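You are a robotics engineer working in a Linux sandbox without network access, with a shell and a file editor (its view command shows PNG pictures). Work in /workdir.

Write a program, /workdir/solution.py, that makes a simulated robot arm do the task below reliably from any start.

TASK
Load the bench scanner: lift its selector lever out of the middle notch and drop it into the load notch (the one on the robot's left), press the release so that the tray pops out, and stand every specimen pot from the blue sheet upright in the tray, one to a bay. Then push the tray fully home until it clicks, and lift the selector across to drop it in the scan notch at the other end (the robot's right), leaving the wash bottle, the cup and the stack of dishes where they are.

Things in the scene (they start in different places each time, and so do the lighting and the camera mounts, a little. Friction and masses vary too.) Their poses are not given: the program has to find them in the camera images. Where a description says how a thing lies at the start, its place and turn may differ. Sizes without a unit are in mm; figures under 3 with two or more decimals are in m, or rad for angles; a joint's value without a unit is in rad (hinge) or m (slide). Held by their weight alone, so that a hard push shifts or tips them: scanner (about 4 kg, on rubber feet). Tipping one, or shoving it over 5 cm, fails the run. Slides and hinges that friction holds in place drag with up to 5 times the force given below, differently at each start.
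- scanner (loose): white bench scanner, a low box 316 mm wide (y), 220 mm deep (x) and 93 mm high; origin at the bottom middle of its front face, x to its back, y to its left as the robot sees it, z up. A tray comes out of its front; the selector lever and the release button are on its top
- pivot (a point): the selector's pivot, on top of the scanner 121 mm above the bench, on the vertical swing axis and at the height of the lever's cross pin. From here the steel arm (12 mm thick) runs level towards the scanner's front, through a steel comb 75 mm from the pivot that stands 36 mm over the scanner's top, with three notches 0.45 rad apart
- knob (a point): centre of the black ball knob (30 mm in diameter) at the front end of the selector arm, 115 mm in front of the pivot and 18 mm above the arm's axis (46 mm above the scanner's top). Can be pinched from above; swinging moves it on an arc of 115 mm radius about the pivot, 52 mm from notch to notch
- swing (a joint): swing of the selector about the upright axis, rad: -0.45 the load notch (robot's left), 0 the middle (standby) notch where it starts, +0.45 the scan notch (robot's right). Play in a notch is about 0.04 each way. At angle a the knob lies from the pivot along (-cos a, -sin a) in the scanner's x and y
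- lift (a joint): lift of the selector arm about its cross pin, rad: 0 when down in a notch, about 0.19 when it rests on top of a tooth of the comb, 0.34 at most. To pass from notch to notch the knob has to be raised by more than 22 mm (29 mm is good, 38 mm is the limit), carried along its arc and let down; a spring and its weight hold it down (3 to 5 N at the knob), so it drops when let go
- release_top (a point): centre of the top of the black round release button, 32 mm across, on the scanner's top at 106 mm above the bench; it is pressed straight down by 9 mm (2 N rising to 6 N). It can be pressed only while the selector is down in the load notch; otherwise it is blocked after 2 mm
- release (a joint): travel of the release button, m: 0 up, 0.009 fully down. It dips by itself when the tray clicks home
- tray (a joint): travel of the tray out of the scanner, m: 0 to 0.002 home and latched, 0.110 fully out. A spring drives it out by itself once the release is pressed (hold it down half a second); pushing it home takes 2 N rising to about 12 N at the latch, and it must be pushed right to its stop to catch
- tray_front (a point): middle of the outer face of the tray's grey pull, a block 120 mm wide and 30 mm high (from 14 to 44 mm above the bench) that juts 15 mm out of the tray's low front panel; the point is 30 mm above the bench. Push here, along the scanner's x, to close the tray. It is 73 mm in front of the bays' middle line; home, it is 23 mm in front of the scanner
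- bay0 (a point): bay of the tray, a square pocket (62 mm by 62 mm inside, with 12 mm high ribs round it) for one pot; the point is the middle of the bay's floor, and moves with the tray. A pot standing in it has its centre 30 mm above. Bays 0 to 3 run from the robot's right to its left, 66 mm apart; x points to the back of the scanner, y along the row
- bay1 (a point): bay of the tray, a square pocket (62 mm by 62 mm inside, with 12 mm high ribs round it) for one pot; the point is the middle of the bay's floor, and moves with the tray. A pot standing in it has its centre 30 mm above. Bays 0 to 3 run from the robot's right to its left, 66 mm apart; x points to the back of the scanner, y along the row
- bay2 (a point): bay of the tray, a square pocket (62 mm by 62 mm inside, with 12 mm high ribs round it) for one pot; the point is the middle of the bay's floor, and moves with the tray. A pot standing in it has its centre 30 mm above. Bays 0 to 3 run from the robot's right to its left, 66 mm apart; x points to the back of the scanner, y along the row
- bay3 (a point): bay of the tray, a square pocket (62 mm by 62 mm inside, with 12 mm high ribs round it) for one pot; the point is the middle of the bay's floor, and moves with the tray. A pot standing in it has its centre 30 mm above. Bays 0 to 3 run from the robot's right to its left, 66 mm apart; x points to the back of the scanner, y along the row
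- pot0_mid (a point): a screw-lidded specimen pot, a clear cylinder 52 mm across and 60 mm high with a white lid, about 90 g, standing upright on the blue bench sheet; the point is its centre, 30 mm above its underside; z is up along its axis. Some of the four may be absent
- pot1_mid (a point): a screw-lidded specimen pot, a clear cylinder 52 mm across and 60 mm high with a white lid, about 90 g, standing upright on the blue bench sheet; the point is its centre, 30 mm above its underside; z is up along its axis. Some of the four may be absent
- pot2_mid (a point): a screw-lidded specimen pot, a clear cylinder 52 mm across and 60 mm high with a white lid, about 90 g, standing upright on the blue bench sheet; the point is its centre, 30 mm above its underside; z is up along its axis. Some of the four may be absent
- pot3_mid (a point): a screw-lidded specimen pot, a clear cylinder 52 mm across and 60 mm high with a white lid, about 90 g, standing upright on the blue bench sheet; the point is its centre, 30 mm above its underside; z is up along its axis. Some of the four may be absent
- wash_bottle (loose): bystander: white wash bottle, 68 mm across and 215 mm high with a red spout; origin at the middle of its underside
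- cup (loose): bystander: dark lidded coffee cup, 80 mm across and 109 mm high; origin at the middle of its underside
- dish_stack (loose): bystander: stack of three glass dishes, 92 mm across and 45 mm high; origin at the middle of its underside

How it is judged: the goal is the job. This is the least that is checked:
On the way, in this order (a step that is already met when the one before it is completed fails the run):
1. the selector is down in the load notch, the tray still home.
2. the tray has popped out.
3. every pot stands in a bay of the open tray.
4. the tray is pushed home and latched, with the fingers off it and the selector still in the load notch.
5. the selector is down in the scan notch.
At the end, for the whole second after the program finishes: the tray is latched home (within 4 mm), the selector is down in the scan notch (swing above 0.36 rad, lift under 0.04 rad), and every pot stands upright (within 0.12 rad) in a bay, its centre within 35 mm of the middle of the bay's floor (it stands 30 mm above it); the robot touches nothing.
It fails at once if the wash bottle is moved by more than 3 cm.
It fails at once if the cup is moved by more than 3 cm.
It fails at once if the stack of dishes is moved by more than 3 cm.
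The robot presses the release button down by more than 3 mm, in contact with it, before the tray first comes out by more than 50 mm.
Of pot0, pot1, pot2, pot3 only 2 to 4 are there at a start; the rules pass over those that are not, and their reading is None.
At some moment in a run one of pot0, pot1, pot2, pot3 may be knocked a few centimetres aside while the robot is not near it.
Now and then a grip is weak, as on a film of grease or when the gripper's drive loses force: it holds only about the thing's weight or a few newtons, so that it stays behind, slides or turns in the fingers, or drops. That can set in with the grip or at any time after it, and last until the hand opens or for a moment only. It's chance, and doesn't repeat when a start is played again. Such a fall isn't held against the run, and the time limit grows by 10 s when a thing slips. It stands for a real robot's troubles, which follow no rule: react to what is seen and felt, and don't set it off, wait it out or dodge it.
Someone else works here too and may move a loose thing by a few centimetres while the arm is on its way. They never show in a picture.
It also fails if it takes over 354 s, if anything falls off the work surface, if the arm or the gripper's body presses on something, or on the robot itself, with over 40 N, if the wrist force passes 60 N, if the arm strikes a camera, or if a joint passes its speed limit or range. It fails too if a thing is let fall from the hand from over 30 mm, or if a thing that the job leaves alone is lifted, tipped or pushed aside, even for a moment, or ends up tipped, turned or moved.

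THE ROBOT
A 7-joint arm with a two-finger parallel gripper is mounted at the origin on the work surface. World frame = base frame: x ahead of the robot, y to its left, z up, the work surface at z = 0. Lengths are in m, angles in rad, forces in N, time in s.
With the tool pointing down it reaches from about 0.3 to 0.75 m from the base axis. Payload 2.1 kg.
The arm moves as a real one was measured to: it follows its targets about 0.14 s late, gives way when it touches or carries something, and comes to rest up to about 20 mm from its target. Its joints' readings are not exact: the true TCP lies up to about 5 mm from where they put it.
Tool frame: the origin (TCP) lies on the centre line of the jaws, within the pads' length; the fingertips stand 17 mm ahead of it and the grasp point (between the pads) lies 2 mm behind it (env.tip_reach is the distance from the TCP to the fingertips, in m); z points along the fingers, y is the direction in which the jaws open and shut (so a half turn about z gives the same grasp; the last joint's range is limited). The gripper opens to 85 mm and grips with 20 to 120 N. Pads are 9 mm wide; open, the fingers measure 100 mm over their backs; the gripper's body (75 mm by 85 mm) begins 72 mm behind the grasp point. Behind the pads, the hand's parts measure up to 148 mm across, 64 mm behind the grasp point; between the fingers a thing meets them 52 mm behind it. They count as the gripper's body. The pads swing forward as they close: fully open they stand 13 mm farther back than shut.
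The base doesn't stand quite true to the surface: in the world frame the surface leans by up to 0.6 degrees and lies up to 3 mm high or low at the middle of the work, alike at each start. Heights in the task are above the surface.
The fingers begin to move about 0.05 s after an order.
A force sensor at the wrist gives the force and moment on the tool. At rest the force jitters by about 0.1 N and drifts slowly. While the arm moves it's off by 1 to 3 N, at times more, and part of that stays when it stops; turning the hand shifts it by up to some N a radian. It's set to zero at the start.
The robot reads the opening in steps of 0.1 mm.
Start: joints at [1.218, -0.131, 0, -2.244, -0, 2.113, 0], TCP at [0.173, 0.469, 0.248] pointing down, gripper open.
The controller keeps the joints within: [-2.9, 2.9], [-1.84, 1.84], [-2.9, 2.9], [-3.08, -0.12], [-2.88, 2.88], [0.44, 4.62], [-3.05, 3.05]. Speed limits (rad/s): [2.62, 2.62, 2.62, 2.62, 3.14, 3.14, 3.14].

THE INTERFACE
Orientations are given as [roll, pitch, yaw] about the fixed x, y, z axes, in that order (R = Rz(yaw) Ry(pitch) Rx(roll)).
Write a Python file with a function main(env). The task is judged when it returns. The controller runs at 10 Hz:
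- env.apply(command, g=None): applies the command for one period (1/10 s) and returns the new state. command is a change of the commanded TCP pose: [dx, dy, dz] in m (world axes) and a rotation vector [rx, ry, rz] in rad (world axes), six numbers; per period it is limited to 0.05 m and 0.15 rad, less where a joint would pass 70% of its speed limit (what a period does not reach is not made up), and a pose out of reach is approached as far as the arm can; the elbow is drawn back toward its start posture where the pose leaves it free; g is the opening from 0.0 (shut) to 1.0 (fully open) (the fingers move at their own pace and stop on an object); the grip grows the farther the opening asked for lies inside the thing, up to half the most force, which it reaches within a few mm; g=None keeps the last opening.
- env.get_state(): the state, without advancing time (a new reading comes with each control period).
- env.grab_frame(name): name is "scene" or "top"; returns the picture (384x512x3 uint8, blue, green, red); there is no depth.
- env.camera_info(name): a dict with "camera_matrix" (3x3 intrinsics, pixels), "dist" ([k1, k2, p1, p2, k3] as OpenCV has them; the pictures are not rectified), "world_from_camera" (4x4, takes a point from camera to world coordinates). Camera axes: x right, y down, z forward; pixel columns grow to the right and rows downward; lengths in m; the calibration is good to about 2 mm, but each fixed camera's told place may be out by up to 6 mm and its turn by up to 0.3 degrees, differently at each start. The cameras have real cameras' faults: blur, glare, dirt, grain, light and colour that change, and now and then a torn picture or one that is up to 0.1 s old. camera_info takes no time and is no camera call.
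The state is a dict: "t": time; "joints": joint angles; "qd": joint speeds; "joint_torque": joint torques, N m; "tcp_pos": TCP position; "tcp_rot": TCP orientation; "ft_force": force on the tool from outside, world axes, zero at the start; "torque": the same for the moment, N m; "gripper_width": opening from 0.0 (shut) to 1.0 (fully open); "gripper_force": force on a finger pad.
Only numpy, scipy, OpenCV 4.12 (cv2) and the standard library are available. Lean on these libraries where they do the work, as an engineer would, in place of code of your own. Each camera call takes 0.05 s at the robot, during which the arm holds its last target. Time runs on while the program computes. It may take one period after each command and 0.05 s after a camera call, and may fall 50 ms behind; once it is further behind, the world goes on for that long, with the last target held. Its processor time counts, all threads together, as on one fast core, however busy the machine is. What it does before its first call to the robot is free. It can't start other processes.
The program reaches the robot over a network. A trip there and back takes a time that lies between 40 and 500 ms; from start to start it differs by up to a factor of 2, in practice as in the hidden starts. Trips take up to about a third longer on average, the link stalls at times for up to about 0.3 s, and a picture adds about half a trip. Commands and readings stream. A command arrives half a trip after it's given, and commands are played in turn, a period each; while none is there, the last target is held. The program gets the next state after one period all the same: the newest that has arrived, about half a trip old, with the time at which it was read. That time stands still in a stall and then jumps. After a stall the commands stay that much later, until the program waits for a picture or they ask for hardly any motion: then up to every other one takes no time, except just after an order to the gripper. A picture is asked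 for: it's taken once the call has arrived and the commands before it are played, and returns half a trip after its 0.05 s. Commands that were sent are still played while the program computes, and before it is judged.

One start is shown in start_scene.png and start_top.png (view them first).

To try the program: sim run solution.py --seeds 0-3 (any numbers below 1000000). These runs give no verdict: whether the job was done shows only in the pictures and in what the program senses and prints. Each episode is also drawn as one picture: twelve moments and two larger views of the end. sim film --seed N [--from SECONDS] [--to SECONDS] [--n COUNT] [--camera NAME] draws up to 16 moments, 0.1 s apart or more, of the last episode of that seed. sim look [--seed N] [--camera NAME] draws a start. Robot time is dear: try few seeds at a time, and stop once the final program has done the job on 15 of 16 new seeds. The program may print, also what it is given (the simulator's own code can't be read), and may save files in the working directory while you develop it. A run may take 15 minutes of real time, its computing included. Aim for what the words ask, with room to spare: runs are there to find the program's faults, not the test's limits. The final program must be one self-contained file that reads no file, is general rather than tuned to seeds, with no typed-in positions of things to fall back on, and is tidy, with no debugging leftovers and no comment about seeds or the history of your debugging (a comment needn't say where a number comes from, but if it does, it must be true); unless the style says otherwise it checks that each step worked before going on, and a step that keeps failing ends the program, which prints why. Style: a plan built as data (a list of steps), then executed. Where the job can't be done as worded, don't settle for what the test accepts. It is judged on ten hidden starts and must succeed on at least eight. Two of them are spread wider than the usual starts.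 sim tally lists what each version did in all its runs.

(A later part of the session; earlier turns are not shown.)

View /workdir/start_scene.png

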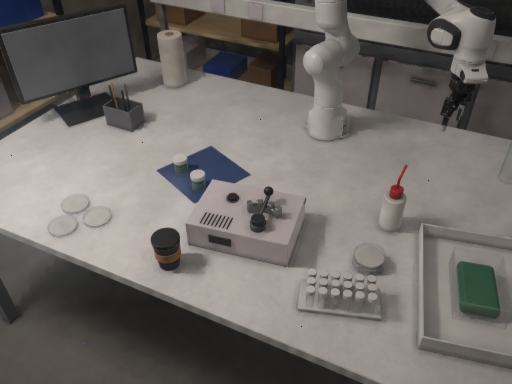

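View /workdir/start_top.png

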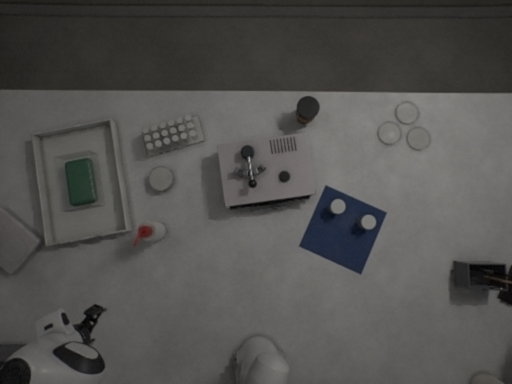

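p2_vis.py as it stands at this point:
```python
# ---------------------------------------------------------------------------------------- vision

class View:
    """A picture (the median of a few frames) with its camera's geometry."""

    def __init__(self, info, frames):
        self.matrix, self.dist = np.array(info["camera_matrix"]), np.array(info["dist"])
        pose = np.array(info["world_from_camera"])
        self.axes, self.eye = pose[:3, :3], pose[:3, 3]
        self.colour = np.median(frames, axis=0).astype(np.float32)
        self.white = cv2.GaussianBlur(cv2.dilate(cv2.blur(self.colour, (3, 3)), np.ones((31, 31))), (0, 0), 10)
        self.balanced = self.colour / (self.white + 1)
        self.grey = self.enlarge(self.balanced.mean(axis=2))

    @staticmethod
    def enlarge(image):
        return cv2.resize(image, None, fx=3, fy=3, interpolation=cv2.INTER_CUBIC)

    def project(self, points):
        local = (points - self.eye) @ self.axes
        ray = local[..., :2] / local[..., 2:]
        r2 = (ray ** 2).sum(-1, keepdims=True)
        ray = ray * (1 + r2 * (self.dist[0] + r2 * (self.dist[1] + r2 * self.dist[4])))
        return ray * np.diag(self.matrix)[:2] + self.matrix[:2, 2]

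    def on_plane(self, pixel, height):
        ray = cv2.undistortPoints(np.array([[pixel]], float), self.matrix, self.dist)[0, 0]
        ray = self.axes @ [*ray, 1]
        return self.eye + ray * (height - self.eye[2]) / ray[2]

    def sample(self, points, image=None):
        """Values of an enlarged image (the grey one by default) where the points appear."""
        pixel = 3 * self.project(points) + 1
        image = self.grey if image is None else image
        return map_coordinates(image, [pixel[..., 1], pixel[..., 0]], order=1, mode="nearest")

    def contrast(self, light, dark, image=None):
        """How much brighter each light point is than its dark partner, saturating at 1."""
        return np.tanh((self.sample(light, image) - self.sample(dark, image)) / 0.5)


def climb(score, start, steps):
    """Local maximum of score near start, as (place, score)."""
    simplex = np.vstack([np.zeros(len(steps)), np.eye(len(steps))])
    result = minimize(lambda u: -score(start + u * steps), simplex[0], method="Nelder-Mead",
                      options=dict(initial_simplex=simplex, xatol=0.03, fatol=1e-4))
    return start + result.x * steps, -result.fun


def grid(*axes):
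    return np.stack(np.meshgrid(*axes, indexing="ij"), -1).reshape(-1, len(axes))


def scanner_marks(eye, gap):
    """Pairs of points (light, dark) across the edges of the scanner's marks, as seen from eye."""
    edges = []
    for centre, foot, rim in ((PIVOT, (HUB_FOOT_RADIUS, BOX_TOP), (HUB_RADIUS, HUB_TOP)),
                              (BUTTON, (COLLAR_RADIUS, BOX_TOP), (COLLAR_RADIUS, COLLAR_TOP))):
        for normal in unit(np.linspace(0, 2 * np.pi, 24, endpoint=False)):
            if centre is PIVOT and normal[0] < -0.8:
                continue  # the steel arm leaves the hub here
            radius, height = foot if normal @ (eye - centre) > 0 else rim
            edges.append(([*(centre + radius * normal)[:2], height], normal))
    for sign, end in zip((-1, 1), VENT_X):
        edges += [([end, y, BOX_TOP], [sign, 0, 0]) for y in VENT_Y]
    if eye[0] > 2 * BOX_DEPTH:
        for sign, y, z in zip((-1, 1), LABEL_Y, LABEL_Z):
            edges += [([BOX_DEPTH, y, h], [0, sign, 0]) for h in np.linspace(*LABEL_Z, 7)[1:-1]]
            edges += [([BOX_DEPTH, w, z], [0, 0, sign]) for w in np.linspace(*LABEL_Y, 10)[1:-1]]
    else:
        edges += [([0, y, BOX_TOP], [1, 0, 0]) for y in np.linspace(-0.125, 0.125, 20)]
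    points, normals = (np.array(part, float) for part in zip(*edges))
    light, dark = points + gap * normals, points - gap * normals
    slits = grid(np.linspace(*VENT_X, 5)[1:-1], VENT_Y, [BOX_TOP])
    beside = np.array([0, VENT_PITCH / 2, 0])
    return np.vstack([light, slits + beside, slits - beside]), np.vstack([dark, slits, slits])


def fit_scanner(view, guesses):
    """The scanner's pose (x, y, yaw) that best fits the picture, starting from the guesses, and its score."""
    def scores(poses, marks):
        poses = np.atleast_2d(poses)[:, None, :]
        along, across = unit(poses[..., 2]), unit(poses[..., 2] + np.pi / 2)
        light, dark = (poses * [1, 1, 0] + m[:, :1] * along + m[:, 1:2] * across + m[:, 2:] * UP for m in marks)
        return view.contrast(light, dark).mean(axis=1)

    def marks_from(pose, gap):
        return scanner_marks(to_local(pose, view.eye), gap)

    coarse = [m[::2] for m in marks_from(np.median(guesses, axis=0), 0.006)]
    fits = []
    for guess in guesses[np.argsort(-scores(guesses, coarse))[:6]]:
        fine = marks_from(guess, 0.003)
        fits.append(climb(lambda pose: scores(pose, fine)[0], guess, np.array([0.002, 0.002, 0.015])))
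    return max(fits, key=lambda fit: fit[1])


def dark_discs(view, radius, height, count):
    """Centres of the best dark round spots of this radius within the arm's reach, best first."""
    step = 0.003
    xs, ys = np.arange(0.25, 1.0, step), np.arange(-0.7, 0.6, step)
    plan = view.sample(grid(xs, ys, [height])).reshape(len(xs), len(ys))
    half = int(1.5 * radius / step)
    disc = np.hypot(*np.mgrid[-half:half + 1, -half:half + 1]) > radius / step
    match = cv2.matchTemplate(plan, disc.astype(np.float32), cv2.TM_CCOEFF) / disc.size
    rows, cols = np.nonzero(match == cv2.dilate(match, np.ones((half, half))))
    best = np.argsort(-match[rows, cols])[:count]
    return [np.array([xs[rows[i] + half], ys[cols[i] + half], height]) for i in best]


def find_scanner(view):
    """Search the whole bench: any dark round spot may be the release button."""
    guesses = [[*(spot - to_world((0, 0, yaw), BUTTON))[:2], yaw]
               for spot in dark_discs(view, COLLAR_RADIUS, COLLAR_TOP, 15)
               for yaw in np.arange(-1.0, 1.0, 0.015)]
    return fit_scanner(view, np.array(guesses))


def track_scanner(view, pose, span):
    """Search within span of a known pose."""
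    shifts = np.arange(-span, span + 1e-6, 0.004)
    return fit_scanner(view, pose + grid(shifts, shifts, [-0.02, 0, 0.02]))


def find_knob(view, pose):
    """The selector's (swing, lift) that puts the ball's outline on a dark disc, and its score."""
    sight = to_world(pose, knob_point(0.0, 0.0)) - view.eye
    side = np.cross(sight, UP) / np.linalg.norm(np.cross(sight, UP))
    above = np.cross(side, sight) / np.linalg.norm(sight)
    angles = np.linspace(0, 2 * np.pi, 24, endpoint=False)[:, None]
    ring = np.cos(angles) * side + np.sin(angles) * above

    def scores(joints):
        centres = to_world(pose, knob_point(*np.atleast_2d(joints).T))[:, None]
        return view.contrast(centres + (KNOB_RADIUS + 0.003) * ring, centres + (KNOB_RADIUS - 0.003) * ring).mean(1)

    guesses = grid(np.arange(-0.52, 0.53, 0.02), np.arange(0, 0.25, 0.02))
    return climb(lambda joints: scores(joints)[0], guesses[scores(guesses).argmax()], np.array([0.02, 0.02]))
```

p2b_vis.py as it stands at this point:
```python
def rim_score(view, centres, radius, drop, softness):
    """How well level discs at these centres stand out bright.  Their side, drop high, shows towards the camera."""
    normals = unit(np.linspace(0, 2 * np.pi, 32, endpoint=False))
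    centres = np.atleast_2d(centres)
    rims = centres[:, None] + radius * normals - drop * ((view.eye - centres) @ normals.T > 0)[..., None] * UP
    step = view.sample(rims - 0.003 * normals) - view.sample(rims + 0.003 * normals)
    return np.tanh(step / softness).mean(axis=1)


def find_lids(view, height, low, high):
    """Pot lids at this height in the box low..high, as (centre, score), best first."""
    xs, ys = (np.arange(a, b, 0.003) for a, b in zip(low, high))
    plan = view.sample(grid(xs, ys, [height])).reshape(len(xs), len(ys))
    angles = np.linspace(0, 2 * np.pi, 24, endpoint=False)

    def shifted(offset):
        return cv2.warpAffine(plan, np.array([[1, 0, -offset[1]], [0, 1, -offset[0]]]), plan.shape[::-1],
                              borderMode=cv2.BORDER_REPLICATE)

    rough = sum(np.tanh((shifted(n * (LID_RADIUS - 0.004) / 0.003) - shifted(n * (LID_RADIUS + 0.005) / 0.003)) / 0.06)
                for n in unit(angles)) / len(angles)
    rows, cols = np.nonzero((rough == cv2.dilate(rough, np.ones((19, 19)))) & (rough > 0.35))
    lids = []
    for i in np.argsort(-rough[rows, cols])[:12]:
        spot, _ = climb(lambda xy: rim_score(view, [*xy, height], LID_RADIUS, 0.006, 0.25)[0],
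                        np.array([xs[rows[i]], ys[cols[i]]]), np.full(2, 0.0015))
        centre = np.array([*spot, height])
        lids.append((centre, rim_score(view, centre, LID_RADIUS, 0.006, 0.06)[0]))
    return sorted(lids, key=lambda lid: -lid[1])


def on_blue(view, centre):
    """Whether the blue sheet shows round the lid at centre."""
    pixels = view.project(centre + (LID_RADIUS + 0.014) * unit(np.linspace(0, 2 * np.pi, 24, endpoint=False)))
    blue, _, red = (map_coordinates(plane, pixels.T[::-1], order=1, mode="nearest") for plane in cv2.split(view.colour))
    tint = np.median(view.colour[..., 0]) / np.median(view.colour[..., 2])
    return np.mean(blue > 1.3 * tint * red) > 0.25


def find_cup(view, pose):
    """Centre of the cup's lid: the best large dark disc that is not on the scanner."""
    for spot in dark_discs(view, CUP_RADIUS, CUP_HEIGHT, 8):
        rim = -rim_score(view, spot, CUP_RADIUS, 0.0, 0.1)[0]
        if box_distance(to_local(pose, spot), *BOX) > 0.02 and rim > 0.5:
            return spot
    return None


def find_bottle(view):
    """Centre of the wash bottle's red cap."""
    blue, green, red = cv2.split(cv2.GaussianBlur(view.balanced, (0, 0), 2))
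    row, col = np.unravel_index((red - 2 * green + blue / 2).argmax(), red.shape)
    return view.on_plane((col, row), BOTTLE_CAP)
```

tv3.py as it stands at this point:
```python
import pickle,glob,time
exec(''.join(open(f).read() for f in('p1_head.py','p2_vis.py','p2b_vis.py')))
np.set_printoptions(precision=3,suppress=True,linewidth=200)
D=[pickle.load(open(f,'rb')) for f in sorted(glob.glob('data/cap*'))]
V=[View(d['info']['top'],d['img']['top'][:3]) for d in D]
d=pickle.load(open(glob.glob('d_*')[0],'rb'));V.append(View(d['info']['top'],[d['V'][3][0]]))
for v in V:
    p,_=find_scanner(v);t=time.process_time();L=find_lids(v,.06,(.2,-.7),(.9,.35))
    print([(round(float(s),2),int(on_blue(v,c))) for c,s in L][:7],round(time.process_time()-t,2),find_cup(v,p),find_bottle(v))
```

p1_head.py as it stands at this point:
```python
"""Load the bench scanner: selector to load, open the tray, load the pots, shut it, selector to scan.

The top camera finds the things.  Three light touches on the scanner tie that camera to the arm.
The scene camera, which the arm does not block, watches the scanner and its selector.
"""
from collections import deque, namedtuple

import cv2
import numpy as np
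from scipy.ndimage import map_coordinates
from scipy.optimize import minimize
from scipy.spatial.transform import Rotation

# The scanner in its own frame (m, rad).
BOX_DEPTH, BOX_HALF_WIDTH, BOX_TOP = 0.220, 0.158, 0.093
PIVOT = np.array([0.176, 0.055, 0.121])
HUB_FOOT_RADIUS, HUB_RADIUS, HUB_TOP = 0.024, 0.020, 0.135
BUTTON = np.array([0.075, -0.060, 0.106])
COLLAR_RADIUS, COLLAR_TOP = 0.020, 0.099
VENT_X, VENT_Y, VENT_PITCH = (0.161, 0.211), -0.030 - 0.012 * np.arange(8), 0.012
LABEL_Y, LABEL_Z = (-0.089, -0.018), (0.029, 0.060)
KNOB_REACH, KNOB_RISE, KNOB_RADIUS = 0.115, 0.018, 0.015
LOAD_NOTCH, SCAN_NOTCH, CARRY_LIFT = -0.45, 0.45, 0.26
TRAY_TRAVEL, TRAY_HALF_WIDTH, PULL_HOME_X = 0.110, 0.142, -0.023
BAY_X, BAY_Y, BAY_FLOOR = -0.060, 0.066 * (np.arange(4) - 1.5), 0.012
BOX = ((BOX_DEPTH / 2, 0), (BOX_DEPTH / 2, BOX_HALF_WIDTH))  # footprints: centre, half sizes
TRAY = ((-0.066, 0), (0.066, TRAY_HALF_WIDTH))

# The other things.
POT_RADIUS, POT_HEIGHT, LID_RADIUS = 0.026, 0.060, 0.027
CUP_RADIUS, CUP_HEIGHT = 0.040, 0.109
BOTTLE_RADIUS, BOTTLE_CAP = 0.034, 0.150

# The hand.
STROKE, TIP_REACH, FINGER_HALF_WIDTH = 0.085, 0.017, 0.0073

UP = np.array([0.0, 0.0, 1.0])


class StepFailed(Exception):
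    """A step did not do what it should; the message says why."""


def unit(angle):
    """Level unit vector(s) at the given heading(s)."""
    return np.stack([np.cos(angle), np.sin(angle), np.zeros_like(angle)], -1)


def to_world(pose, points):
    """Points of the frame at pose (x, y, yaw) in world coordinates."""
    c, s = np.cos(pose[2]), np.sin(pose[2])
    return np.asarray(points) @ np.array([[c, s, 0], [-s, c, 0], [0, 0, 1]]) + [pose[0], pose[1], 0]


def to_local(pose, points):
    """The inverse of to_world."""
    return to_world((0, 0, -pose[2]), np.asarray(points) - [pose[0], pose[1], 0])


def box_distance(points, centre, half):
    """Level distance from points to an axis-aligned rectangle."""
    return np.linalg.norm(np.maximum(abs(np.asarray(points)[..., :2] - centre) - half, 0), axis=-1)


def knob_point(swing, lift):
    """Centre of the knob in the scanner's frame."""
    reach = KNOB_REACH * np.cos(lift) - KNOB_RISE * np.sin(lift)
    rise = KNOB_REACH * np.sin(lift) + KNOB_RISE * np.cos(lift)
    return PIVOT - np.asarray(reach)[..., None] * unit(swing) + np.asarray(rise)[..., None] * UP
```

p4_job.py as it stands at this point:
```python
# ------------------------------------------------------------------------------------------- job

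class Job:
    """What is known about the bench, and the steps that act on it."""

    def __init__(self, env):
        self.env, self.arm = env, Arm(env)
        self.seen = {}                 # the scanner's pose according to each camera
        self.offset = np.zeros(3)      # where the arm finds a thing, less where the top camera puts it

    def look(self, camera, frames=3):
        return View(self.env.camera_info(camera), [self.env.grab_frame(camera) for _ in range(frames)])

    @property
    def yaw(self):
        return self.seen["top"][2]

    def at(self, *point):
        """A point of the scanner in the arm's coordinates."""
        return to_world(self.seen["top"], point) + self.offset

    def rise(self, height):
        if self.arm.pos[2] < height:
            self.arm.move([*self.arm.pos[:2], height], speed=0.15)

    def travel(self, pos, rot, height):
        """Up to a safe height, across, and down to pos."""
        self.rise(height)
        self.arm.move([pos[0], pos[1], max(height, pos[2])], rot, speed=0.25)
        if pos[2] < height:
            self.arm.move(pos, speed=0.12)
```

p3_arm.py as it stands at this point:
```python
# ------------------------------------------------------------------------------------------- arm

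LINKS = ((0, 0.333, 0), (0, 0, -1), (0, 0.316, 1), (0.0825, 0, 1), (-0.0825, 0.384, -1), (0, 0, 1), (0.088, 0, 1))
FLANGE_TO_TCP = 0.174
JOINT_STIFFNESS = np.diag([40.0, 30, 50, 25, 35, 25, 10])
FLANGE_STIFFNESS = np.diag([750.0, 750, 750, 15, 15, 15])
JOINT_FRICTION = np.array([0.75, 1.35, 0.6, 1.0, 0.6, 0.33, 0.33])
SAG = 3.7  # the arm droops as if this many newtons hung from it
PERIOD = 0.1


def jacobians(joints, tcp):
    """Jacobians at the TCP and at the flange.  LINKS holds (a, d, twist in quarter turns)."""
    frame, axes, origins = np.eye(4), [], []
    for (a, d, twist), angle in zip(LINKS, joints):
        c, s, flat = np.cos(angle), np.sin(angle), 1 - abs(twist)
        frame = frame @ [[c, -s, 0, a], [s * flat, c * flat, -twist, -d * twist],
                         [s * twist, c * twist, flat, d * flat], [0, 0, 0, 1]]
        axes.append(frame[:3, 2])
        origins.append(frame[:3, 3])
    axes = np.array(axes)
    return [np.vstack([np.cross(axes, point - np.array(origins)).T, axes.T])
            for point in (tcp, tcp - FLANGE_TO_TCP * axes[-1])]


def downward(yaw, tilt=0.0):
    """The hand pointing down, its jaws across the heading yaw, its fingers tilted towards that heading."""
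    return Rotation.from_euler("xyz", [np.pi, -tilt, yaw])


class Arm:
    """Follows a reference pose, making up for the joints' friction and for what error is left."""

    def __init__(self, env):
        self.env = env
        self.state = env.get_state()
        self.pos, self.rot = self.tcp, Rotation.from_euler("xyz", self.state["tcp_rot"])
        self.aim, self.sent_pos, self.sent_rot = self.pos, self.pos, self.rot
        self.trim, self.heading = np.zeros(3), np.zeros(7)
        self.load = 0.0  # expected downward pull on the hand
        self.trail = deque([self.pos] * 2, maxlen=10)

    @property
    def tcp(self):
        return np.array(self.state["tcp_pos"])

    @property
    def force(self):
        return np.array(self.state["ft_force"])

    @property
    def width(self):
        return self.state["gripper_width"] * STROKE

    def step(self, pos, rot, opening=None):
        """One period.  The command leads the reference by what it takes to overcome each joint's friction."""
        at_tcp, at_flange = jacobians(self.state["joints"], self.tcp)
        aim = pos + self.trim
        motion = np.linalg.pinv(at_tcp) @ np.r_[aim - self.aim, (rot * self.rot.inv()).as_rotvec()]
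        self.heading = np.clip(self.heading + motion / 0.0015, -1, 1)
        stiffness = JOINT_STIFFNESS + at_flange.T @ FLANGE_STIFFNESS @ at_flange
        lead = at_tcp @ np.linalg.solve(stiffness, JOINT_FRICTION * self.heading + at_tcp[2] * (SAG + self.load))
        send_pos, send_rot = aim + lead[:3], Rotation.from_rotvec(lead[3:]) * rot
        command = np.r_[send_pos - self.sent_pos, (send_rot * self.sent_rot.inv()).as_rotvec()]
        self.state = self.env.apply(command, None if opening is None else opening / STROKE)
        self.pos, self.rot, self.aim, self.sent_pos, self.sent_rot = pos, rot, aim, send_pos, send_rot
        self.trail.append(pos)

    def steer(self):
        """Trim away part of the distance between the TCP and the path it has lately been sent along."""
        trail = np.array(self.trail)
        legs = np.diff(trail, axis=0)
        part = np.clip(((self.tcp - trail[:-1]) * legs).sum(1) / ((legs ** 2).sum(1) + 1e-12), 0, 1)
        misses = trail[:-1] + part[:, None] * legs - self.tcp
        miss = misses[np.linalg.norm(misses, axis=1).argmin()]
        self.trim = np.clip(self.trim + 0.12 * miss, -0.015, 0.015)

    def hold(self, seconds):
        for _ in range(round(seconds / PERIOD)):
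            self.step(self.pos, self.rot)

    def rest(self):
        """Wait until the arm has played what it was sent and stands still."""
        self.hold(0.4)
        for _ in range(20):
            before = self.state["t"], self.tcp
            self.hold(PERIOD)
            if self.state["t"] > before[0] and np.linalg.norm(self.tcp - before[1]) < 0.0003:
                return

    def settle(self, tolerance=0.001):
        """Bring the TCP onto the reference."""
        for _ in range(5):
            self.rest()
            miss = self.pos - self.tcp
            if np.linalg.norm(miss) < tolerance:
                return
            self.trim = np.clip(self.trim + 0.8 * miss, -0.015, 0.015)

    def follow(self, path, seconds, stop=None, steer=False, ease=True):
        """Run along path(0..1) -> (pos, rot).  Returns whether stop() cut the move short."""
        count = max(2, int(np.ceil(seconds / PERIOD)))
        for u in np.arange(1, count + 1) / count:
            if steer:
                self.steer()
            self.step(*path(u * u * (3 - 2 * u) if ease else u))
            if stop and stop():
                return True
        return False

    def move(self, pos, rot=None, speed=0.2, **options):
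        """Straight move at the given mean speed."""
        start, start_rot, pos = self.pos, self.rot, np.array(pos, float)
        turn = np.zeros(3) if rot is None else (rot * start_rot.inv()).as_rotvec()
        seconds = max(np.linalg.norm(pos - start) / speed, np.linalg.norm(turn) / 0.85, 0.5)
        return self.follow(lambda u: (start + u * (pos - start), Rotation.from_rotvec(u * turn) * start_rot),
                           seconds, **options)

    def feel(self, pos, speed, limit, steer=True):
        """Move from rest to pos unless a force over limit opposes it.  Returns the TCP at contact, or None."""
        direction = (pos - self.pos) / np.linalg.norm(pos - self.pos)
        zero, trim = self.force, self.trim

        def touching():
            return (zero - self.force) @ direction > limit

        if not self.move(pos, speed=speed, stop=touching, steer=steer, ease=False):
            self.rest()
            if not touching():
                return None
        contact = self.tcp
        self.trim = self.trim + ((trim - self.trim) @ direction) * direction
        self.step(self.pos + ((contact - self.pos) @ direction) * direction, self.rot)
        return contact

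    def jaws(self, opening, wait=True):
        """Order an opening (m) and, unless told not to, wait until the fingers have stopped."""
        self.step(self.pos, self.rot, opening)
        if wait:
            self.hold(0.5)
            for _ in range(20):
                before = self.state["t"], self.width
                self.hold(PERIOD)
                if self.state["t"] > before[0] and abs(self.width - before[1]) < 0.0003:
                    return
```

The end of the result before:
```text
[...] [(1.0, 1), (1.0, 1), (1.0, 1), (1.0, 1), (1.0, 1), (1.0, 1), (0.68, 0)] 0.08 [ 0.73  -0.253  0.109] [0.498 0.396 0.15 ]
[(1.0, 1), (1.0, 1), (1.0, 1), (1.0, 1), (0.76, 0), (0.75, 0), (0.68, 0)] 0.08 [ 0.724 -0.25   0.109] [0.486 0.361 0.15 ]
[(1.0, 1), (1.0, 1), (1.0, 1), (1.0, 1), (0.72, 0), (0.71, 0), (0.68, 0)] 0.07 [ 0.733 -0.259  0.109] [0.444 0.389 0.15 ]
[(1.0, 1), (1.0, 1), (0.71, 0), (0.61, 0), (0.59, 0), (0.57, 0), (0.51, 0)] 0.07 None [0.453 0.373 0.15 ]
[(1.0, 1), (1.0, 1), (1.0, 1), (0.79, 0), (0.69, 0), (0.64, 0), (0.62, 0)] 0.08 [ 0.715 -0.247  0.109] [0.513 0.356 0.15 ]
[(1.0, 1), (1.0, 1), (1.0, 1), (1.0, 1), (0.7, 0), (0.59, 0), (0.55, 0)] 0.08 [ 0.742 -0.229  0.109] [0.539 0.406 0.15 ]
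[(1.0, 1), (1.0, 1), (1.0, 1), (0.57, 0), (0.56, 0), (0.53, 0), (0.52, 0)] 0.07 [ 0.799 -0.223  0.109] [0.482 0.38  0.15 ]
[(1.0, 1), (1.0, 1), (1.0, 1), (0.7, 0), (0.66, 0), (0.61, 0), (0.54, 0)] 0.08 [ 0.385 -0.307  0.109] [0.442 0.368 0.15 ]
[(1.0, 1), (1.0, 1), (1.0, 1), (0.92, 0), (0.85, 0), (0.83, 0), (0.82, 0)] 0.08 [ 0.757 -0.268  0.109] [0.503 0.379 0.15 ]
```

```bash
cd /workdir; python3 - <<'E'
s=open('p2_vis.py').read()
s=s.replace("def dark_discs(view, radius, height, count):","def dark_discs(view, image, radius, height, count):").replace("view.sample(grid(xs, ys, [height])).resh","view.sample(grid(xs, ys, [height]), image).resh").replace("dark_discs(view, COLLAR","dark_discs(view, view.grey, COLLAR")
s=s.replace('''    def project''','''    @cached_property
    def blue(self):
        """Enlarged mask of the blue sheet."""
        blue, _, red = cv2.split(cv2.blur(self.colour, (3, 3)))
        return self.enlarge((blue > 1.35 * red * np.median(blue) / np.median(red)).astype(np.float32))

    def project''')
s=s.replace('''        self.white = cv2''','''        white = cv2''').replace("self.white + 1","white + 1")
s=s.replace("def contrast(self, light, dark, image=None)","def contrast(self, light, dark)").replace("self.sample(light, image) - self.sample(dark, image)","self.sample(light) - self.sample(dark)")
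open('p2_vis.py','w').write(s)
s=open('p1_head.py').read()
s=s.replace("namedtuple\n","namedtuple\nfrom functools import cached_property\n")
open('p1_head.py','w').write(s)
s=open('p2b_vis.py').read()
a=s.index("    rough = sum");b=s.index("def find_bottle")
s=s[:a]+'''    rough = sum(np.tanh((shifted(n * (LID_RADIUS - 0.004) / 0.003) - shifted(n * (LID_RADIUS + 0.005) / 0.003)) / 0.1)
                for n in unit(angles)) / len(angles)
    rough = cv2.GaussianBlur(rough, (0, 0), 0.8)
    rows, cols = np.nonzero((rough == cv2.dilate(rough, np.ones((19, 19)))) & (rough > 0.25))
    face = np.vstack([r * unit(angles) for r in (0.006, 0.013, 0.020)])
    lids = []
    for i in np.argsort(-rough[rows, cols])[:14]:
        spot, _ = climb(lambda xy: rim_score(view, [*xy, height], LID_RADIUS, 0.006, 0.25)[0],
                        np.array([xs[rows[i]], ys[cols[i]]]), np.full(2, 0.0015))
        centre = np.array([*spot, height])
        shade = view.sample(centre + face)
        score = rim_score(view, centre, LID_RADIUS, 0.006, 0.06)[0] - 3 * shade.std() - 2 * max(0, 0.8 - shade.mean())
        if all(np.linalg.norm(centre - other) > LID_RADIUS for other, _ in lids):
            lids.append((centre, score))
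    return sorted(lids, key=lambda lid: -lid[1])


def on_blue(view, centre):
    """Whether the blue sheet shows round the lid at centre."""
    ring = (LID_RADIUS + 0.014) * unit(np.linspace(0, 2 * np.pi, 24, endpoint=False))
    return view.sample(centre + ring, view.blue).mean() > 0.25


def find_cup(view, pose):
    """Centre of the cup's lid: the best large dark disc that is neither blue nor on the scanner."""
    image = np.maximum(view.grey, 0.8 * view.blue)
    spots = dark_discs(view, image, CUP_RADIUS, CUP_HEIGHT, 8)
    return next(spot for spot in spots if box_distance(to_local(pose, spot), *BOX) > 0.02)


'''+s[b:]
open('p2b_vis.py','w').write(s)
E
python3 tv3.py
cat > p4_job.py <<'E'
# ------------------------------------------------------------------------------------------- job

CLEAR_ALL, CLEAR_SCANNER, CLEAR_POTS = 0.30, 0.19, 0.135  # TCP heights for crossing
PARK = np.array([0.27, -0.07, 0.20])                      # leaves the top camera a free view
KNOB_OPENING, POT_OPENING, RELEASE_OPENING = 0.055, 0.078, 0.066
POT_GRIP = 0.046    # TCP above the underside of a held pot
POT_CARRY = 0.050   # underside of a carried pot above the bench
KNOB_PULL = 6.5     # N, the selector's spring and the knob's twist between the pads

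# The hand seen from above, as half sizes (across the jaws, along them), up to each height over the bench.
HAND_AT_POTS, HAND_AT_SCANNER, HAND_AT_CUP = (0.012, 0.056), (0.020, 0.068), (0.025, 0.076)


class Job:
    """What is known about the bench, and the steps that act on it."""

    def __init__(self, env):
        self.env, self.arm = env, Arm(env)
        self.pose = None           # the scanner's (x, y, yaw) in the arm's coordinates
        self.level = 0.0           # the bench's height in the arm's coordinates
        self.top_pose = None       # the scanner's pose according to the top camera
        self.scene_pose = None     # and according to the scene camera
        self.cup = self.bottle = None
        self.pot_count = 0
        self.loose = []            # lids of the pots not yet loaded
        self.filled = set()        # bays that a pot was felt to seat in

    # What the cameras show.

    def look(self, camera, frames=3):
        return View(self.env.camera_info(camera), [self.env.grab_frame(camera) for _ in range(frames)])

    def at(self, *point):
        """A point of the scanner's frame in the arm's coordinates."""
        return to_world(self.pose, point) + self.level * UP

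    @property
    def offset(self):
        """Where the arm finds a thing, less where the top camera puts it."""
        return self.at(0, 0, 0) - to_world(self.top_pose, (0, 0, 0))

    def scanner_moved(self):
        """Follow the scanner with the scene camera.  Returns whether it has moved, and the view."""
        for frames in (1, 3, 5):
            view = self.look("scene", frames)
            pose, score = track_scanner(view, self.scene_pose, 0.004 if frames == 1 else 0.072)
            change = pose - self.scene_pose
            if score > SCANNER_SEEN and np.linalg.norm(change[:2]) < 0.0025 and abs(change[2]) < 0.012:
                return False
            if score > SCANNER_SEEN and frames > 1:
                print(f"the scanner has moved by {1000 * np.linalg.norm(change[:2]):.0f} mm")
                self.pose, self.top_pose, self.scene_pose = self.pose + change, self.top_pose + change, pose
                return True
        raise StepFailed("the scene camera cannot see the scanner")

    def selector(self):
        """The selector's (swing, lift), from the scene camera."""
        for frames in (2, 5):
            joints, score = find_knob(self.look("scene", frames), self.scene_pose)
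            if score > KNOB_SEEN:
                return joints
        raise StepFailed("the scene camera cannot see the knob")

    def lids(self, view, low=(0.2, -0.7), high=(0.9, 0.35)):
        """Lids that the top camera shows, best first, in the arm's coordinates."""
        found = find_lids(view, POT_HEIGHT, low, high)
        return [centre + self.offset for centre, score in found if score > LID_SEEN]

    def bay_of(self, view, lid):
        """The bay that a lid is over, or None."""
        seen = view.on_plane(view.project(lid - self.offset), POT_HEIGHT + BAY_FLOOR)
        x, y, _ = to_local(self.top_pose, seen)
        bay = int(abs(BAY_Y - y).argmin())
        return bay if max(abs(x - BAY_X), abs(y - BAY_Y[bay])) < 0.010 else None

    def survey(self):
        """Move out of the top camera's way and find the pots and the cup."""
        self.travel(PARK, downward(-np.pi / 2), CLEAR_POTS)
        self.arm.hold(0.3)
        self.scanner_moved()
        view = self.look("top")
        self.cup = find_cup(view, self.top_pose) + self.offset
        lids = self.lids(view)[:self.pot_count]
        bays = [self.bay_of(view, lid) for lid in lids]
        self.filled &= set(bays)
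        self.loose = [lid for lid, bay in zip(lids, bays) if bay not in self.filled]
        return view

    # Moving about.

    def rise(self, height):
        self.arm.load = 0.0
        if self.arm.pos[2] < height:
            self.arm.move([*self.arm.pos[:2], height], speed=0.12)

    def travel(self, pos, rot, height):
        """Up to a safe height, across, and down to pos."""
        self.rise(height)
        self.arm.trim = np.zeros(3)
        self.arm.move([pos[0], pos[1], max(height, pos[2])], rot, speed=0.22)
        if pos[2] < height:
            self.arm.move(pos, speed=0.1)

    def hover(self, point, turn, height):
        """Go to a point of the scanner's frame, following the scanner if it is moved meanwhile."""
        for _ in range(3):
            self.travel(self.at(*point), downward(self.pose[2] + turn), height)
            if not self.scanner_moved():
                return
        raise StepFailed("the scanner does not stay still")

    def touch(self, start, end, turn):
        """Feel from start towards end with shut fingers.  Returns the contact in the scanner's frame."""
        self.hover((*start[:2], CLEAR_POTS), turn, CLEAR_POTS)
        if start[2] < CLEAR_POTS and self.arm.feel(self.at(*start), 0.04, 5) is not None:
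            raise StepFailed("something is in the way beside the scanner")
        self.arm.rest()
        contact = self.arm.feel(self.at(*end), 0.013, 3)
        self.arm.move(self.at(*start), speed=0.06)
        if contact is None:
            raise StepFailed("the fingers did not meet the scanner")
        return to_local(self.pose, contact - self.level * UP)

    # The steps.

    def find_things(self):
        top = self.look("top")
        self.top_pose, top_score = find_scanner(top)
        self.scene_pose, scene_score = track_scanner(self.look("scene"), self.top_pose, 0.06)
        if min(top_score, scene_score) < SCANNER_SEEN:
            raise StepFailed("the scanner was not found")
        self.pose = self.top_pose.copy()
        self.cup, self.bottle = find_cup(top, self.pose), find_bottle(top)
        self.pot_count = min(len(BAY_Y), sum(on_blue(top, lid) for lid in self.lids(top)))
        if not self.pot_count:
            raise StepFailed("no pot was found on the blue sheet")
        print(f"{self.pot_count} pots to load")

    def approach(self):
        self.arm.jaws(0, wait=False)
        self.travel(self.at(-0.05, -0.08, CLEAR_ALL), downward(self.pose[2]), CLEAR_ALL)
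        self.hover((0.035, -0.11, 0.16), 0, 0.16)

    def touch_top(self):
        height = BOX_TOP + TIP_REACH
        self.level += self.touch((0.035, -0.11, CLEAR_POTS), (0.035, -0.11, height - 0.02), 0)[2] - height

    def touch_front(self):
        height = BOX_TOP + TIP_REACH - 0.012
        contact = self.touch((-0.032, -0.05, height), (0.02, -0.05, height), 0)
        self.pose = self.pose + (contact[0] + FINGER_HALF_WIDTH) * unit(self.pose[2])

    def touch_side(self):
        height, wall = BOX_TOP + TIP_REACH - 0.012, BOX_HALF_WIDTH + FINGER_HALF_WIDTH

        def room(side):
            spot = self.at(0.02, side * (wall + 0.025), 0)
            return min(np.linalg.norm((spot - self.cup)[:2]), np.linalg.norm((spot - self.bottle)[:2]) - 0.06)

        side = -1 if room(-1) > min(0.09, room(1)) else 1
        contact = self.touch((0.02, side * (wall + 0.025), height), (0.02, side * (wall - 0.025), height), -np.pi / 2)
        self.pose = self.pose + (contact[1] - side * wall) * unit(self.pose[2] + np.pi / 2)

    def shift_selector(self, notch):
        """Pinch the knob where it is, lift it over the comb and let it down in the notch."""
        arm = self.arm
        arm.jaws(KNOB_OPENING, wait=False)
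        self.rise(CLEAR_SCANNER)
        self.scanner_moved()
        swing, lift = self.selector()
        lift = 0.0 if lift < 0.09 else min(lift, 0.19)

        def hand(swing, lift):
            return self.at(*knob_point(swing, lift)) - 0.002 * UP, downward(self.pose[2] + swing)

        def carry(start, end, loads, seconds):
            def path(u):
                arm.load = np.interp(u, (0, 0.25, 1), loads)
                return hand(*(np.array(start) + u * (np.array(end) - start)))
            arm.follow(path, seconds, steer=True)

        def check_grip():
            if abs(arm.width - 2 * KNOB_RADIUS) > 0.009:
                raise StepFailed("the knob is not between the fingers")

        self.hover((*knob_point(swing, lift)[:2], CLEAR_SCANNER + lift * KNOB_REACH), swing, CLEAR_SCANNER)
        arm.settle(0.002)
        if arm.feel(hand(swing, lift)[0], 0.035, 6) is not None:
            raise StepFailed("a finger came down on something beside the knob")
        arm.settle()
        arm.jaws(0)
        check_grip()
        carry((swing, lift), (swing, CARRY_LIFT), (0, KNOB_PULL, KNOB_PULL), 1.2)
        arm.settle(0.002)
        check_grip()
        zero = arm.force
        carry((swing, CARRY_LIFT), (notch, CARRY_LIFT), (KNOB_PULL,) * 3, 1.0 + 2.2 * abs(notch - swing))
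        arm.settle(0.0015)
        check_grip()
        carry((notch, CARRY_LIFT), (notch, 0.0), (KNOB_PULL, KNOB_PULL, 0), 1.5)
        arm.rest()
        arm.jaws(KNOB_OPENING)
        self.rise(CLEAR_SCANNER + 0.03)
        arm.rest()
        swing, lift = self.selector()
        if abs(swing - notch) > 0.09 or lift > 0.07:
            raise StepFailed(f"the selector is at swing {swing:.2f}, lift {lift:.2f}, not down in its notch")

    def open_tray(self):
        arm = self.arm
        arm.jaws(0, wait=False)
        up = BUTTON[2] + TIP_REACH
        self.hover((*BUTTON[:2], up + 0.02), 0, CLEAR_SCANNER)
        arm.settle(0.002)
        bottom = arm.feel(self.at(*BUTTON[:2], up - 0.035), 0.018, 10, back_off=False)
        arm.hold(0.6)
        depth = self.at(0, 0, up)[2] - arm.tcp[2]
        self.rise(CLEAR_SCANNER)
        if bottom is None or depth < 0.006:
            raise StepFailed(f"the release went down only {1000 * depth:.0f} mm")
        view = self.survey()
        if not tray_is_out(view, self.top_pose):
            raise StepFailed("the tray has not come out")

    def grip_heading(self, lid):
        """The hand's heading for taking this pot: as near to the one for the bays as the neighbours allow."""
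        outline = {half: grid(np.linspace(-half[0], half[0], 3), np.linspace(-half[1], half[1], 11), [0])
                   for half in (HAND_AT_POTS, HAND_AT_SCANNER, HAND_AT_CUP)}

        def room(yaw):
            low, middle, high = (to_world((*lid[:2], yaw), points) for points in outline.values())
            gaps = [box_distance(to_local(self.pose, middle), *BOX).min(),
                    np.linalg.norm((high - self.cup)[:, :2], axis=1).min() - CUP_RADIUS - 0.01]
            gaps += [np.linalg.norm((low - other)[:, :2], axis=1).min() - LID_RADIUS
                     for other in self.neighbours(lid)]
            return min(gaps)

        best = max(np.arange(-1.6, 1.61, 0.1),
                   key=lambda turn: min(room(self.pose[2] - np.pi / 2 + turn), 0.015) - 0.001 * abs(turn))
        return self.pose[2] - np.pi / 2 + best

    def neighbours(self, lid):
        """All the pots but the one at lid."""
        pots = self.loose + [self.at(BAY_X, BAY_Y[bay], 0) for bay in self.filled]
        return [pot for pot in pots if np.linalg.norm((pot - lid)[:2]) > POT_RADIUS]

    def carry_height(self, start, end):
        """The lowest safe height for the underside of a pot carried straight from start to end."""
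        line = np.linspace(start, end, 40)
        height = POT_CARRY
        if any(np.linalg.norm((line - pot)[:, :2], axis=1).min() < 2 * LID_RADIUS + 0.008
               for pot in self.neighbours(start)):
            height = POT_HEIGHT + BAY_FLOOR + 0.018
        if box_distance(to_local(self.pose, line), *BOX).min() < 0.052:
            height = BOX_TOP + 0.018
        if np.linalg.norm((line - self.cup)[:, :2], axis=1).min() < CUP_RADIUS + 0.06:
            height = CUP_HEIGHT + 0.02
        return height

    def route(self, lid, bay):
        """The way to a bay, as (waypoints, height): straight, or else round by the tray's near end."""
        goal = self.at(BAY_X, BAY_Y[bay], 0)
        routes = [[goal]] + [[self.at(x, y, 0), goal] for x in (-0.07, -0.13, -0.2) for y in (-0.2, -0.28, -0.36)]
        heights = []
        for points in routes:
            heights.append(max(self.carry_height(lid, a, b) for a, b in zip([lid] + points, points)))
        return routes[int(np.argmin(heights))], min(heights)

    def take_pot(self, lid):
        """Check on the pot from close by, then grip it by its lid.  Returns where it stood."""
        arm = self.arm
        arm.jaws(POT_OPENING, wait=False)
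        aside = unit(np.arctan2(lid[1], lid[0]) - np.pi / 2)
        height = self.level + CLEAR_POTS + 0.01
        self.travel([*(lid + 0.07 * aside)[:2], height], downward(self.grip_heading(lid)), height)
        arm.hold(0.2)
        view = self.look("top")
        seen = lid - self.offset
        near = [other for other in self.lids(view, seen[:2] - 0.12, seen[:2] + 0.12)
                if all(np.linalg.norm((other - pot)[:2]) > POT_RADIUS for pot in self.neighbours(lid))]
        if near:
            now = min(near, key=lambda other: np.linalg.norm(other - lid))
            self.loose = [now if pot is lid else pot for pot in self.loose]
            lid = now
        arm.move([*lid[:2], height], downward(self.grip_heading(lid)), speed=0.1)
        arm.move([*lid[:2], self.level + POT_HEIGHT + 0.04], speed=0.07)
        arm.settle(0.0015)
        if arm.feel(np.array([*lid[:2], self.level + POT_GRIP]), 0.035, 5) is not None:
            raise StepFailed("a finger came down on a pot")
        arm.settle()
        arm.jaws(0)
        self.check_pot()
        return lid

    def check_pot(self):
        if abs(self.arm.width - 2 * POT_RADIUS) > 0.007:
            raise StepFailed(f"the pot is not between the fingers (opening {1000 * self.arm.width:.0f} mm)")

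    def seat_pot(self, bay):
        """Lower the held pot into the bay.  Returns whether it was felt to reach the floor."""
        arm = self.arm
        seated = BAY_FLOOR + POT_GRIP
        for dx, dy in ((0, 0), (0, 0.005), (0, -0.005), (0.004, 0), (-0.004, 0)):
            x, y = BAY_X + dx, BAY_Y[bay] + dy
            arm.move([*arm.pos[:2], max(arm.pos[2], self.level + seated + 0.02)], speed=0.05)
            arm.move(self.at(x, y, seated + 0.022), speed=0.04)
            arm.settle()
            self.check_pot()
            contact = arm.feel(self.at(x, y, seated - 0.018), 0.016, 3)
            self.check_pot()
            if contact is not None and contact[2] < self.level + seated + 0.007:
                return True
        return False

    def load_pot(self):
        arm = self.arm
        bay = max(set(range(self.pot_count)) - self.filled)
        goal = self.at(BAY_X, BAY_Y[bay], 0)
        lid = min(self.loose, key=lambda lid: self.route(lid, bay)[1] + 0.01 * np.linalg.norm(lid - goal))
        lid = self.take_pot(lid)
        self.scanner_moved()
        points, height = self.route(lid, bay)
        height += self.level + POT_GRIP
        arm.move([*arm.pos[:2], height], speed=0.06)
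        arm.hold(0.3)
        for point in points:
            self.check_pot()
            arm.move([*point[:2], height], downward(self.pose[2] - np.pi / 2), speed=0.13)
        self.check_pot()
        self.scanner_moved()
        if not self.seat_pot(bay):
            raise StepFailed("the pot does not go down into its bay")
        arm.rest()
        arm.jaws(RELEASE_OPENING)
        self.filled.add(bay)

    def load_pots(self):
        for _ in range(2 * self.pot_count):
            if len(self.filled) == self.pot_count:
                return
            if not self.loose:
                raise StepFailed("a pot is missing")
            self.load_pot()
            self.survey()
        raise StepFailed("the pots do not stay in their bays")

    def close_tray(self):
        """Push the pull to its stop, then draw back: a tray that has not latched follows the fingers."""
        arm = self.arm
        arm.jaws(0, wait=False)
        height, home = 0.022 + TIP_REACH, PULL_HOME_X - FINGER_HALF_WIDTH
        start = home - TRAY_TRAVEL - 0.018
        self.hover((start, 0, CLEAR_POTS - 0.02), 0, CLEAR_POTS)
        if arm.feel(self.at(start, 0, height), 0.04, 6) is not None:
            raise StepFailed("something is in the way in front of the tray")
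        zero, inward = arm.force, unit(self.pose[2])
        if arm.feel(self.at(home - 0.012, 0, height), 0.035, 14, back_off=False) is None:
            arm.feel(self.at(home + 0.045, 0, height), 0.015, 17, zero=zero, back_off=False)
        arm.hold(0.5)
        short = home - to_local(self.pose, arm.tcp)[0]
        arm.move(self.at(home - 0.018, 0, height), speed=0.04)
        arm.rest()
        pushing = (zero - arm.force) @ inward
        if short > 0.005 or pushing > 3.5:
            arm.move(self.at(start, 0, height), speed=0.04)
            raise StepFailed(f"the tray has not latched (it stopped {1000 * short:.0f} mm short)")
        arm.move(self.at(home - 0.04, 0, height), speed=0.06)

    def check_done(self):
        view = self.survey()
        if self.loose or tray_is_out(view, self.top_pose):
            raise StepFailed("the tray is out or a pot is left on the bench")

    def recover(self):
        """After a failed step: let go, draw the hand up and look again."""
        if self.pose is not None:
            self.arm.jaws(max(self.arm.width + 0.015, KNOB_OPENING))
            self.rise(CLEAR_SCANNER + 0.03)
            self.survey()


Step = namedtuple("Step", "name action arguments tries")

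PLAN = [
    Step("find the scanner and the pots", Job.find_things, (), 3),
    Step("go over the scanner", Job.approach, (), 2),
    Step("touch the scanner's top", Job.touch_top, (), 2),
    Step("touch the scanner's front", Job.touch_front, (), 2),
    Step("touch the scanner's side", Job.touch_side, (), 2),
    Step("selector to the load notch", Job.shift_selector, (LOAD_NOTCH,), 4),
    Step("press the release", Job.open_tray, (), 3),
    Step("load the pots", Job.load_pots, (), 6),
    Step("push the tray home", Job.close_tray, (), 3),
    Step("selector to the scan notch", Job.shift_selector, (SCAN_NOTCH,), 4),
    Step("check the bench", Job.check_done, (), 2),
]


def execute(job, step):
    """Carry out a step, again if it fails.  Returns whether it worked."""
    for attempt in range(step.tries):
        try:
            if attempt:
                job.recover()
            step.action(job, *step.arguments)
        except StepFailed as reason:
            print(f"{job.arm.state['t']:5.1f} s  {step.name}: failed, {reason}")
        else:
            print(f"{job.arm.state['t']:5.1f} s  {step.name}: done")
            return True
    return False


def main(env):
    job = Job(env)
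    for step in PLAN:
        if not execute(job, step):
            print(f"giving up: '{step.name}' failed {step.tries} times")
            return
E
python3 - <<'E'
s=open('p4_job.py').read()
s=s.replace("def carry_height(self, start, end):","def carry_height(self, lid, start, end):").replace("self.neighbours(start)","self.neighbours(lid)").replace("        zero = arm.force\n        carry(","        carry(")
open('p4_job.py','w').write(s)
s=open('p3_arm.py').read()
s=s.replace("limit, steer=True):","limit, zero=None, back_off=True):").replace("zero, trim = self.force, self.trim","zero, trim = self.force if zero is None else zero, self.trim").replace("steer=steer, ease=False","steer=True, ease=False")
s=s.replace("""        self.trim = self.trim + ((trim - self.trim) @ direction) * direction
        self.step(self.pos + ((contact - self.pos) @ direction) * direction, self.rot)
""","""        if back_off:
            self.trim = self.trim + ((trim - self.trim) @ direction) * direction
            self.step(self.pos + ((contact - self.pos) @ direction) * direction, self.rot)
""")
open('p3_arm.py','w').write(s)
s=open('p2_vis.py').read()
s=s.replace("class View:","SCANNER_SEEN, KNOB_SEEN, LID_SEEN = 0.35, 0.35, 0.6  # scores that a true find exceeds\n\n\nclass View:")
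open('p2_vis.py','w').write(s)
E
cat > tr.py <<'E'
import pickle,glob
exec(''.join(open(f).read() for f in('p1_head.py','p2_vis.py','p2b_vis.py')))
d=pickle.load(open(glob.glob('d_*')[0],'rb'));v=View(d['info']['top'],[d['V'][3][0]]);p=find_scanner(v)[0]
xs,ys=np.arange(.02,-.16,-.00025),np.arange(.17,-.17,-.00025)
cv2.imwrite('z.png',(v.sample(to_world(p,grid(xs,ys,[.024]))).reshape(len(xs),-1)*250).clip(0,255).astype('u1'))
E
python3 tr.py
```

View /workdir/z.png

```text
[(0.96, 1), (0.96, 1), (0.96, 1), (0.96, 1), (0.47, 0), (0.46, 0), (0.38, 0)] 0.08 [ 0.763 -0.214  0.109] [0.48  0.397 0.15 ]
[(0.96, 1), (0.95, 1), (0.94, 1), (0.59, 0), (0.46, 0), (0.44, 0), (0.43, 0)] 0.07 [ 0.754 -0.247  0.109] [0.453 0.398 0.15 ]
[(0.96, 0), (0.95, 0), (0.95, 1), (0.45, 0), (0.44, 0), (0.42, 0), (0.41, 0)] 0.07 [ 0.733 -0.244  0.109] [0.476 0.363 0.15 ]
[(0.96, 1), (0.96, 1), (0.96, 1), (0.54, 0), (0.51, 0), (0.46, 0), (0.44, 0)] 0.07 [ 0.757 -0.268  0.109] [0.503 0.379 0.15 ]
[(0.97, 1), (0.96, 1), (0.59, 0), (0.51, 1), (0.5, 0), (0.46, 0), (0.43, 0)] 0.07 [ 0.754 -0.268  0.109] [0.47  0.404 0.15 ]
[(0.95, 1), (0.95, 1), (0.94, 1), (0.55, 0), (0.55, 0), (0.49, 0), (0.48, 0)] 0.07 [ 0.766 -0.283  0.109] [0.488 0.368 0.15 ]
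[(0.95, 1), (0.94, 1), (0.94, 1), (0.89, 1), (0.58, 0), (0.43, 1), (0.41, 1)] 0.07 [ 0.727 -0.199  0.109] [0.362 0.285 0.15 ]
[(0.96, 1), (0.95, 1), (0.95, 1), (0.58, 0), (0.49, 0), (0.45, 0), (0.41, 0)] 0.07 [ 0.745 -0.256  0.109] [0.515 0.332 0.15 ]
[(0.96, 1), (0.96, 1), (0.95, 1), (0.48, 1), (0.47, 0), (0.46, 0), (0.4, 1)] 0.07 [ 0.727 -0.253  0.109] [0.498 0.396 0.15 ]
[(0.96, 1), (0.95, 1), (0.95, 1), (0.94, 1), (0.49, 0), (0.49, 0), (0.48, 0)] 0.07 [ 0.724 -0.25   0.109] [0.486 0.361 0.15 ]
[(0.96, 1), (0.96, 1), (0.96, 1), (0.96, 1), (0.68, 0), (0.44, 0), (0.4, 1)] 0.07 [ 0.733 -0.259  0.109] [0.444 0.389 0.15 ]
[(0.95, 1), (0.95, 1), (0.65, 0), (0.49, 0), (0.42, 0), (0.42, 0), (0.41, 0)] 0.07 [ 0.709 -0.28   0.109] [0.453 0.373 0.15 ]
[(0.95, 1), (0.95, 1), (0.95, 1), (0.59, 0), (0.59, 0), (0.53, 0), (0.52, 0)] 0.07 [ 0.715 -0.247  0.109] [0.513 0.356 0.15 ]
[(0.96, 1), (0.96, 1), (0.95, 1), (0.95, 1), (0.52, 0), (0.5, 0), (0.47, 0)] 0.07 [ 0.742 -0.229  0.109] [0.539 0.406 0.15 ]
[(0.97, 1), (0.96, 1), (0.53, 0), (0.45, 0), (0.44, 0), (0.42, 0), (0.39, 0)] 0.07 [ 0.799 -0.223  0.109] [0.482 0.38  0.15 ]
[(0.96, 1), (0.96, 1), (0.95, 1), (0.52, 0), (0.44, 0), (0.44, 0), (0.42, 0)] 0.07 [ 0.7   -0.274  0.109] [0.442 0.368 0.15 ]
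[(0.96, 1), (0.96, 1), (0.96, 1), (0.74, 0), (0.67, 0), (0.65, 0), (0.57, 0)] 0.07 [ 0.757 -0.268  0.109] [0.503 0.379 0.15 ]
```

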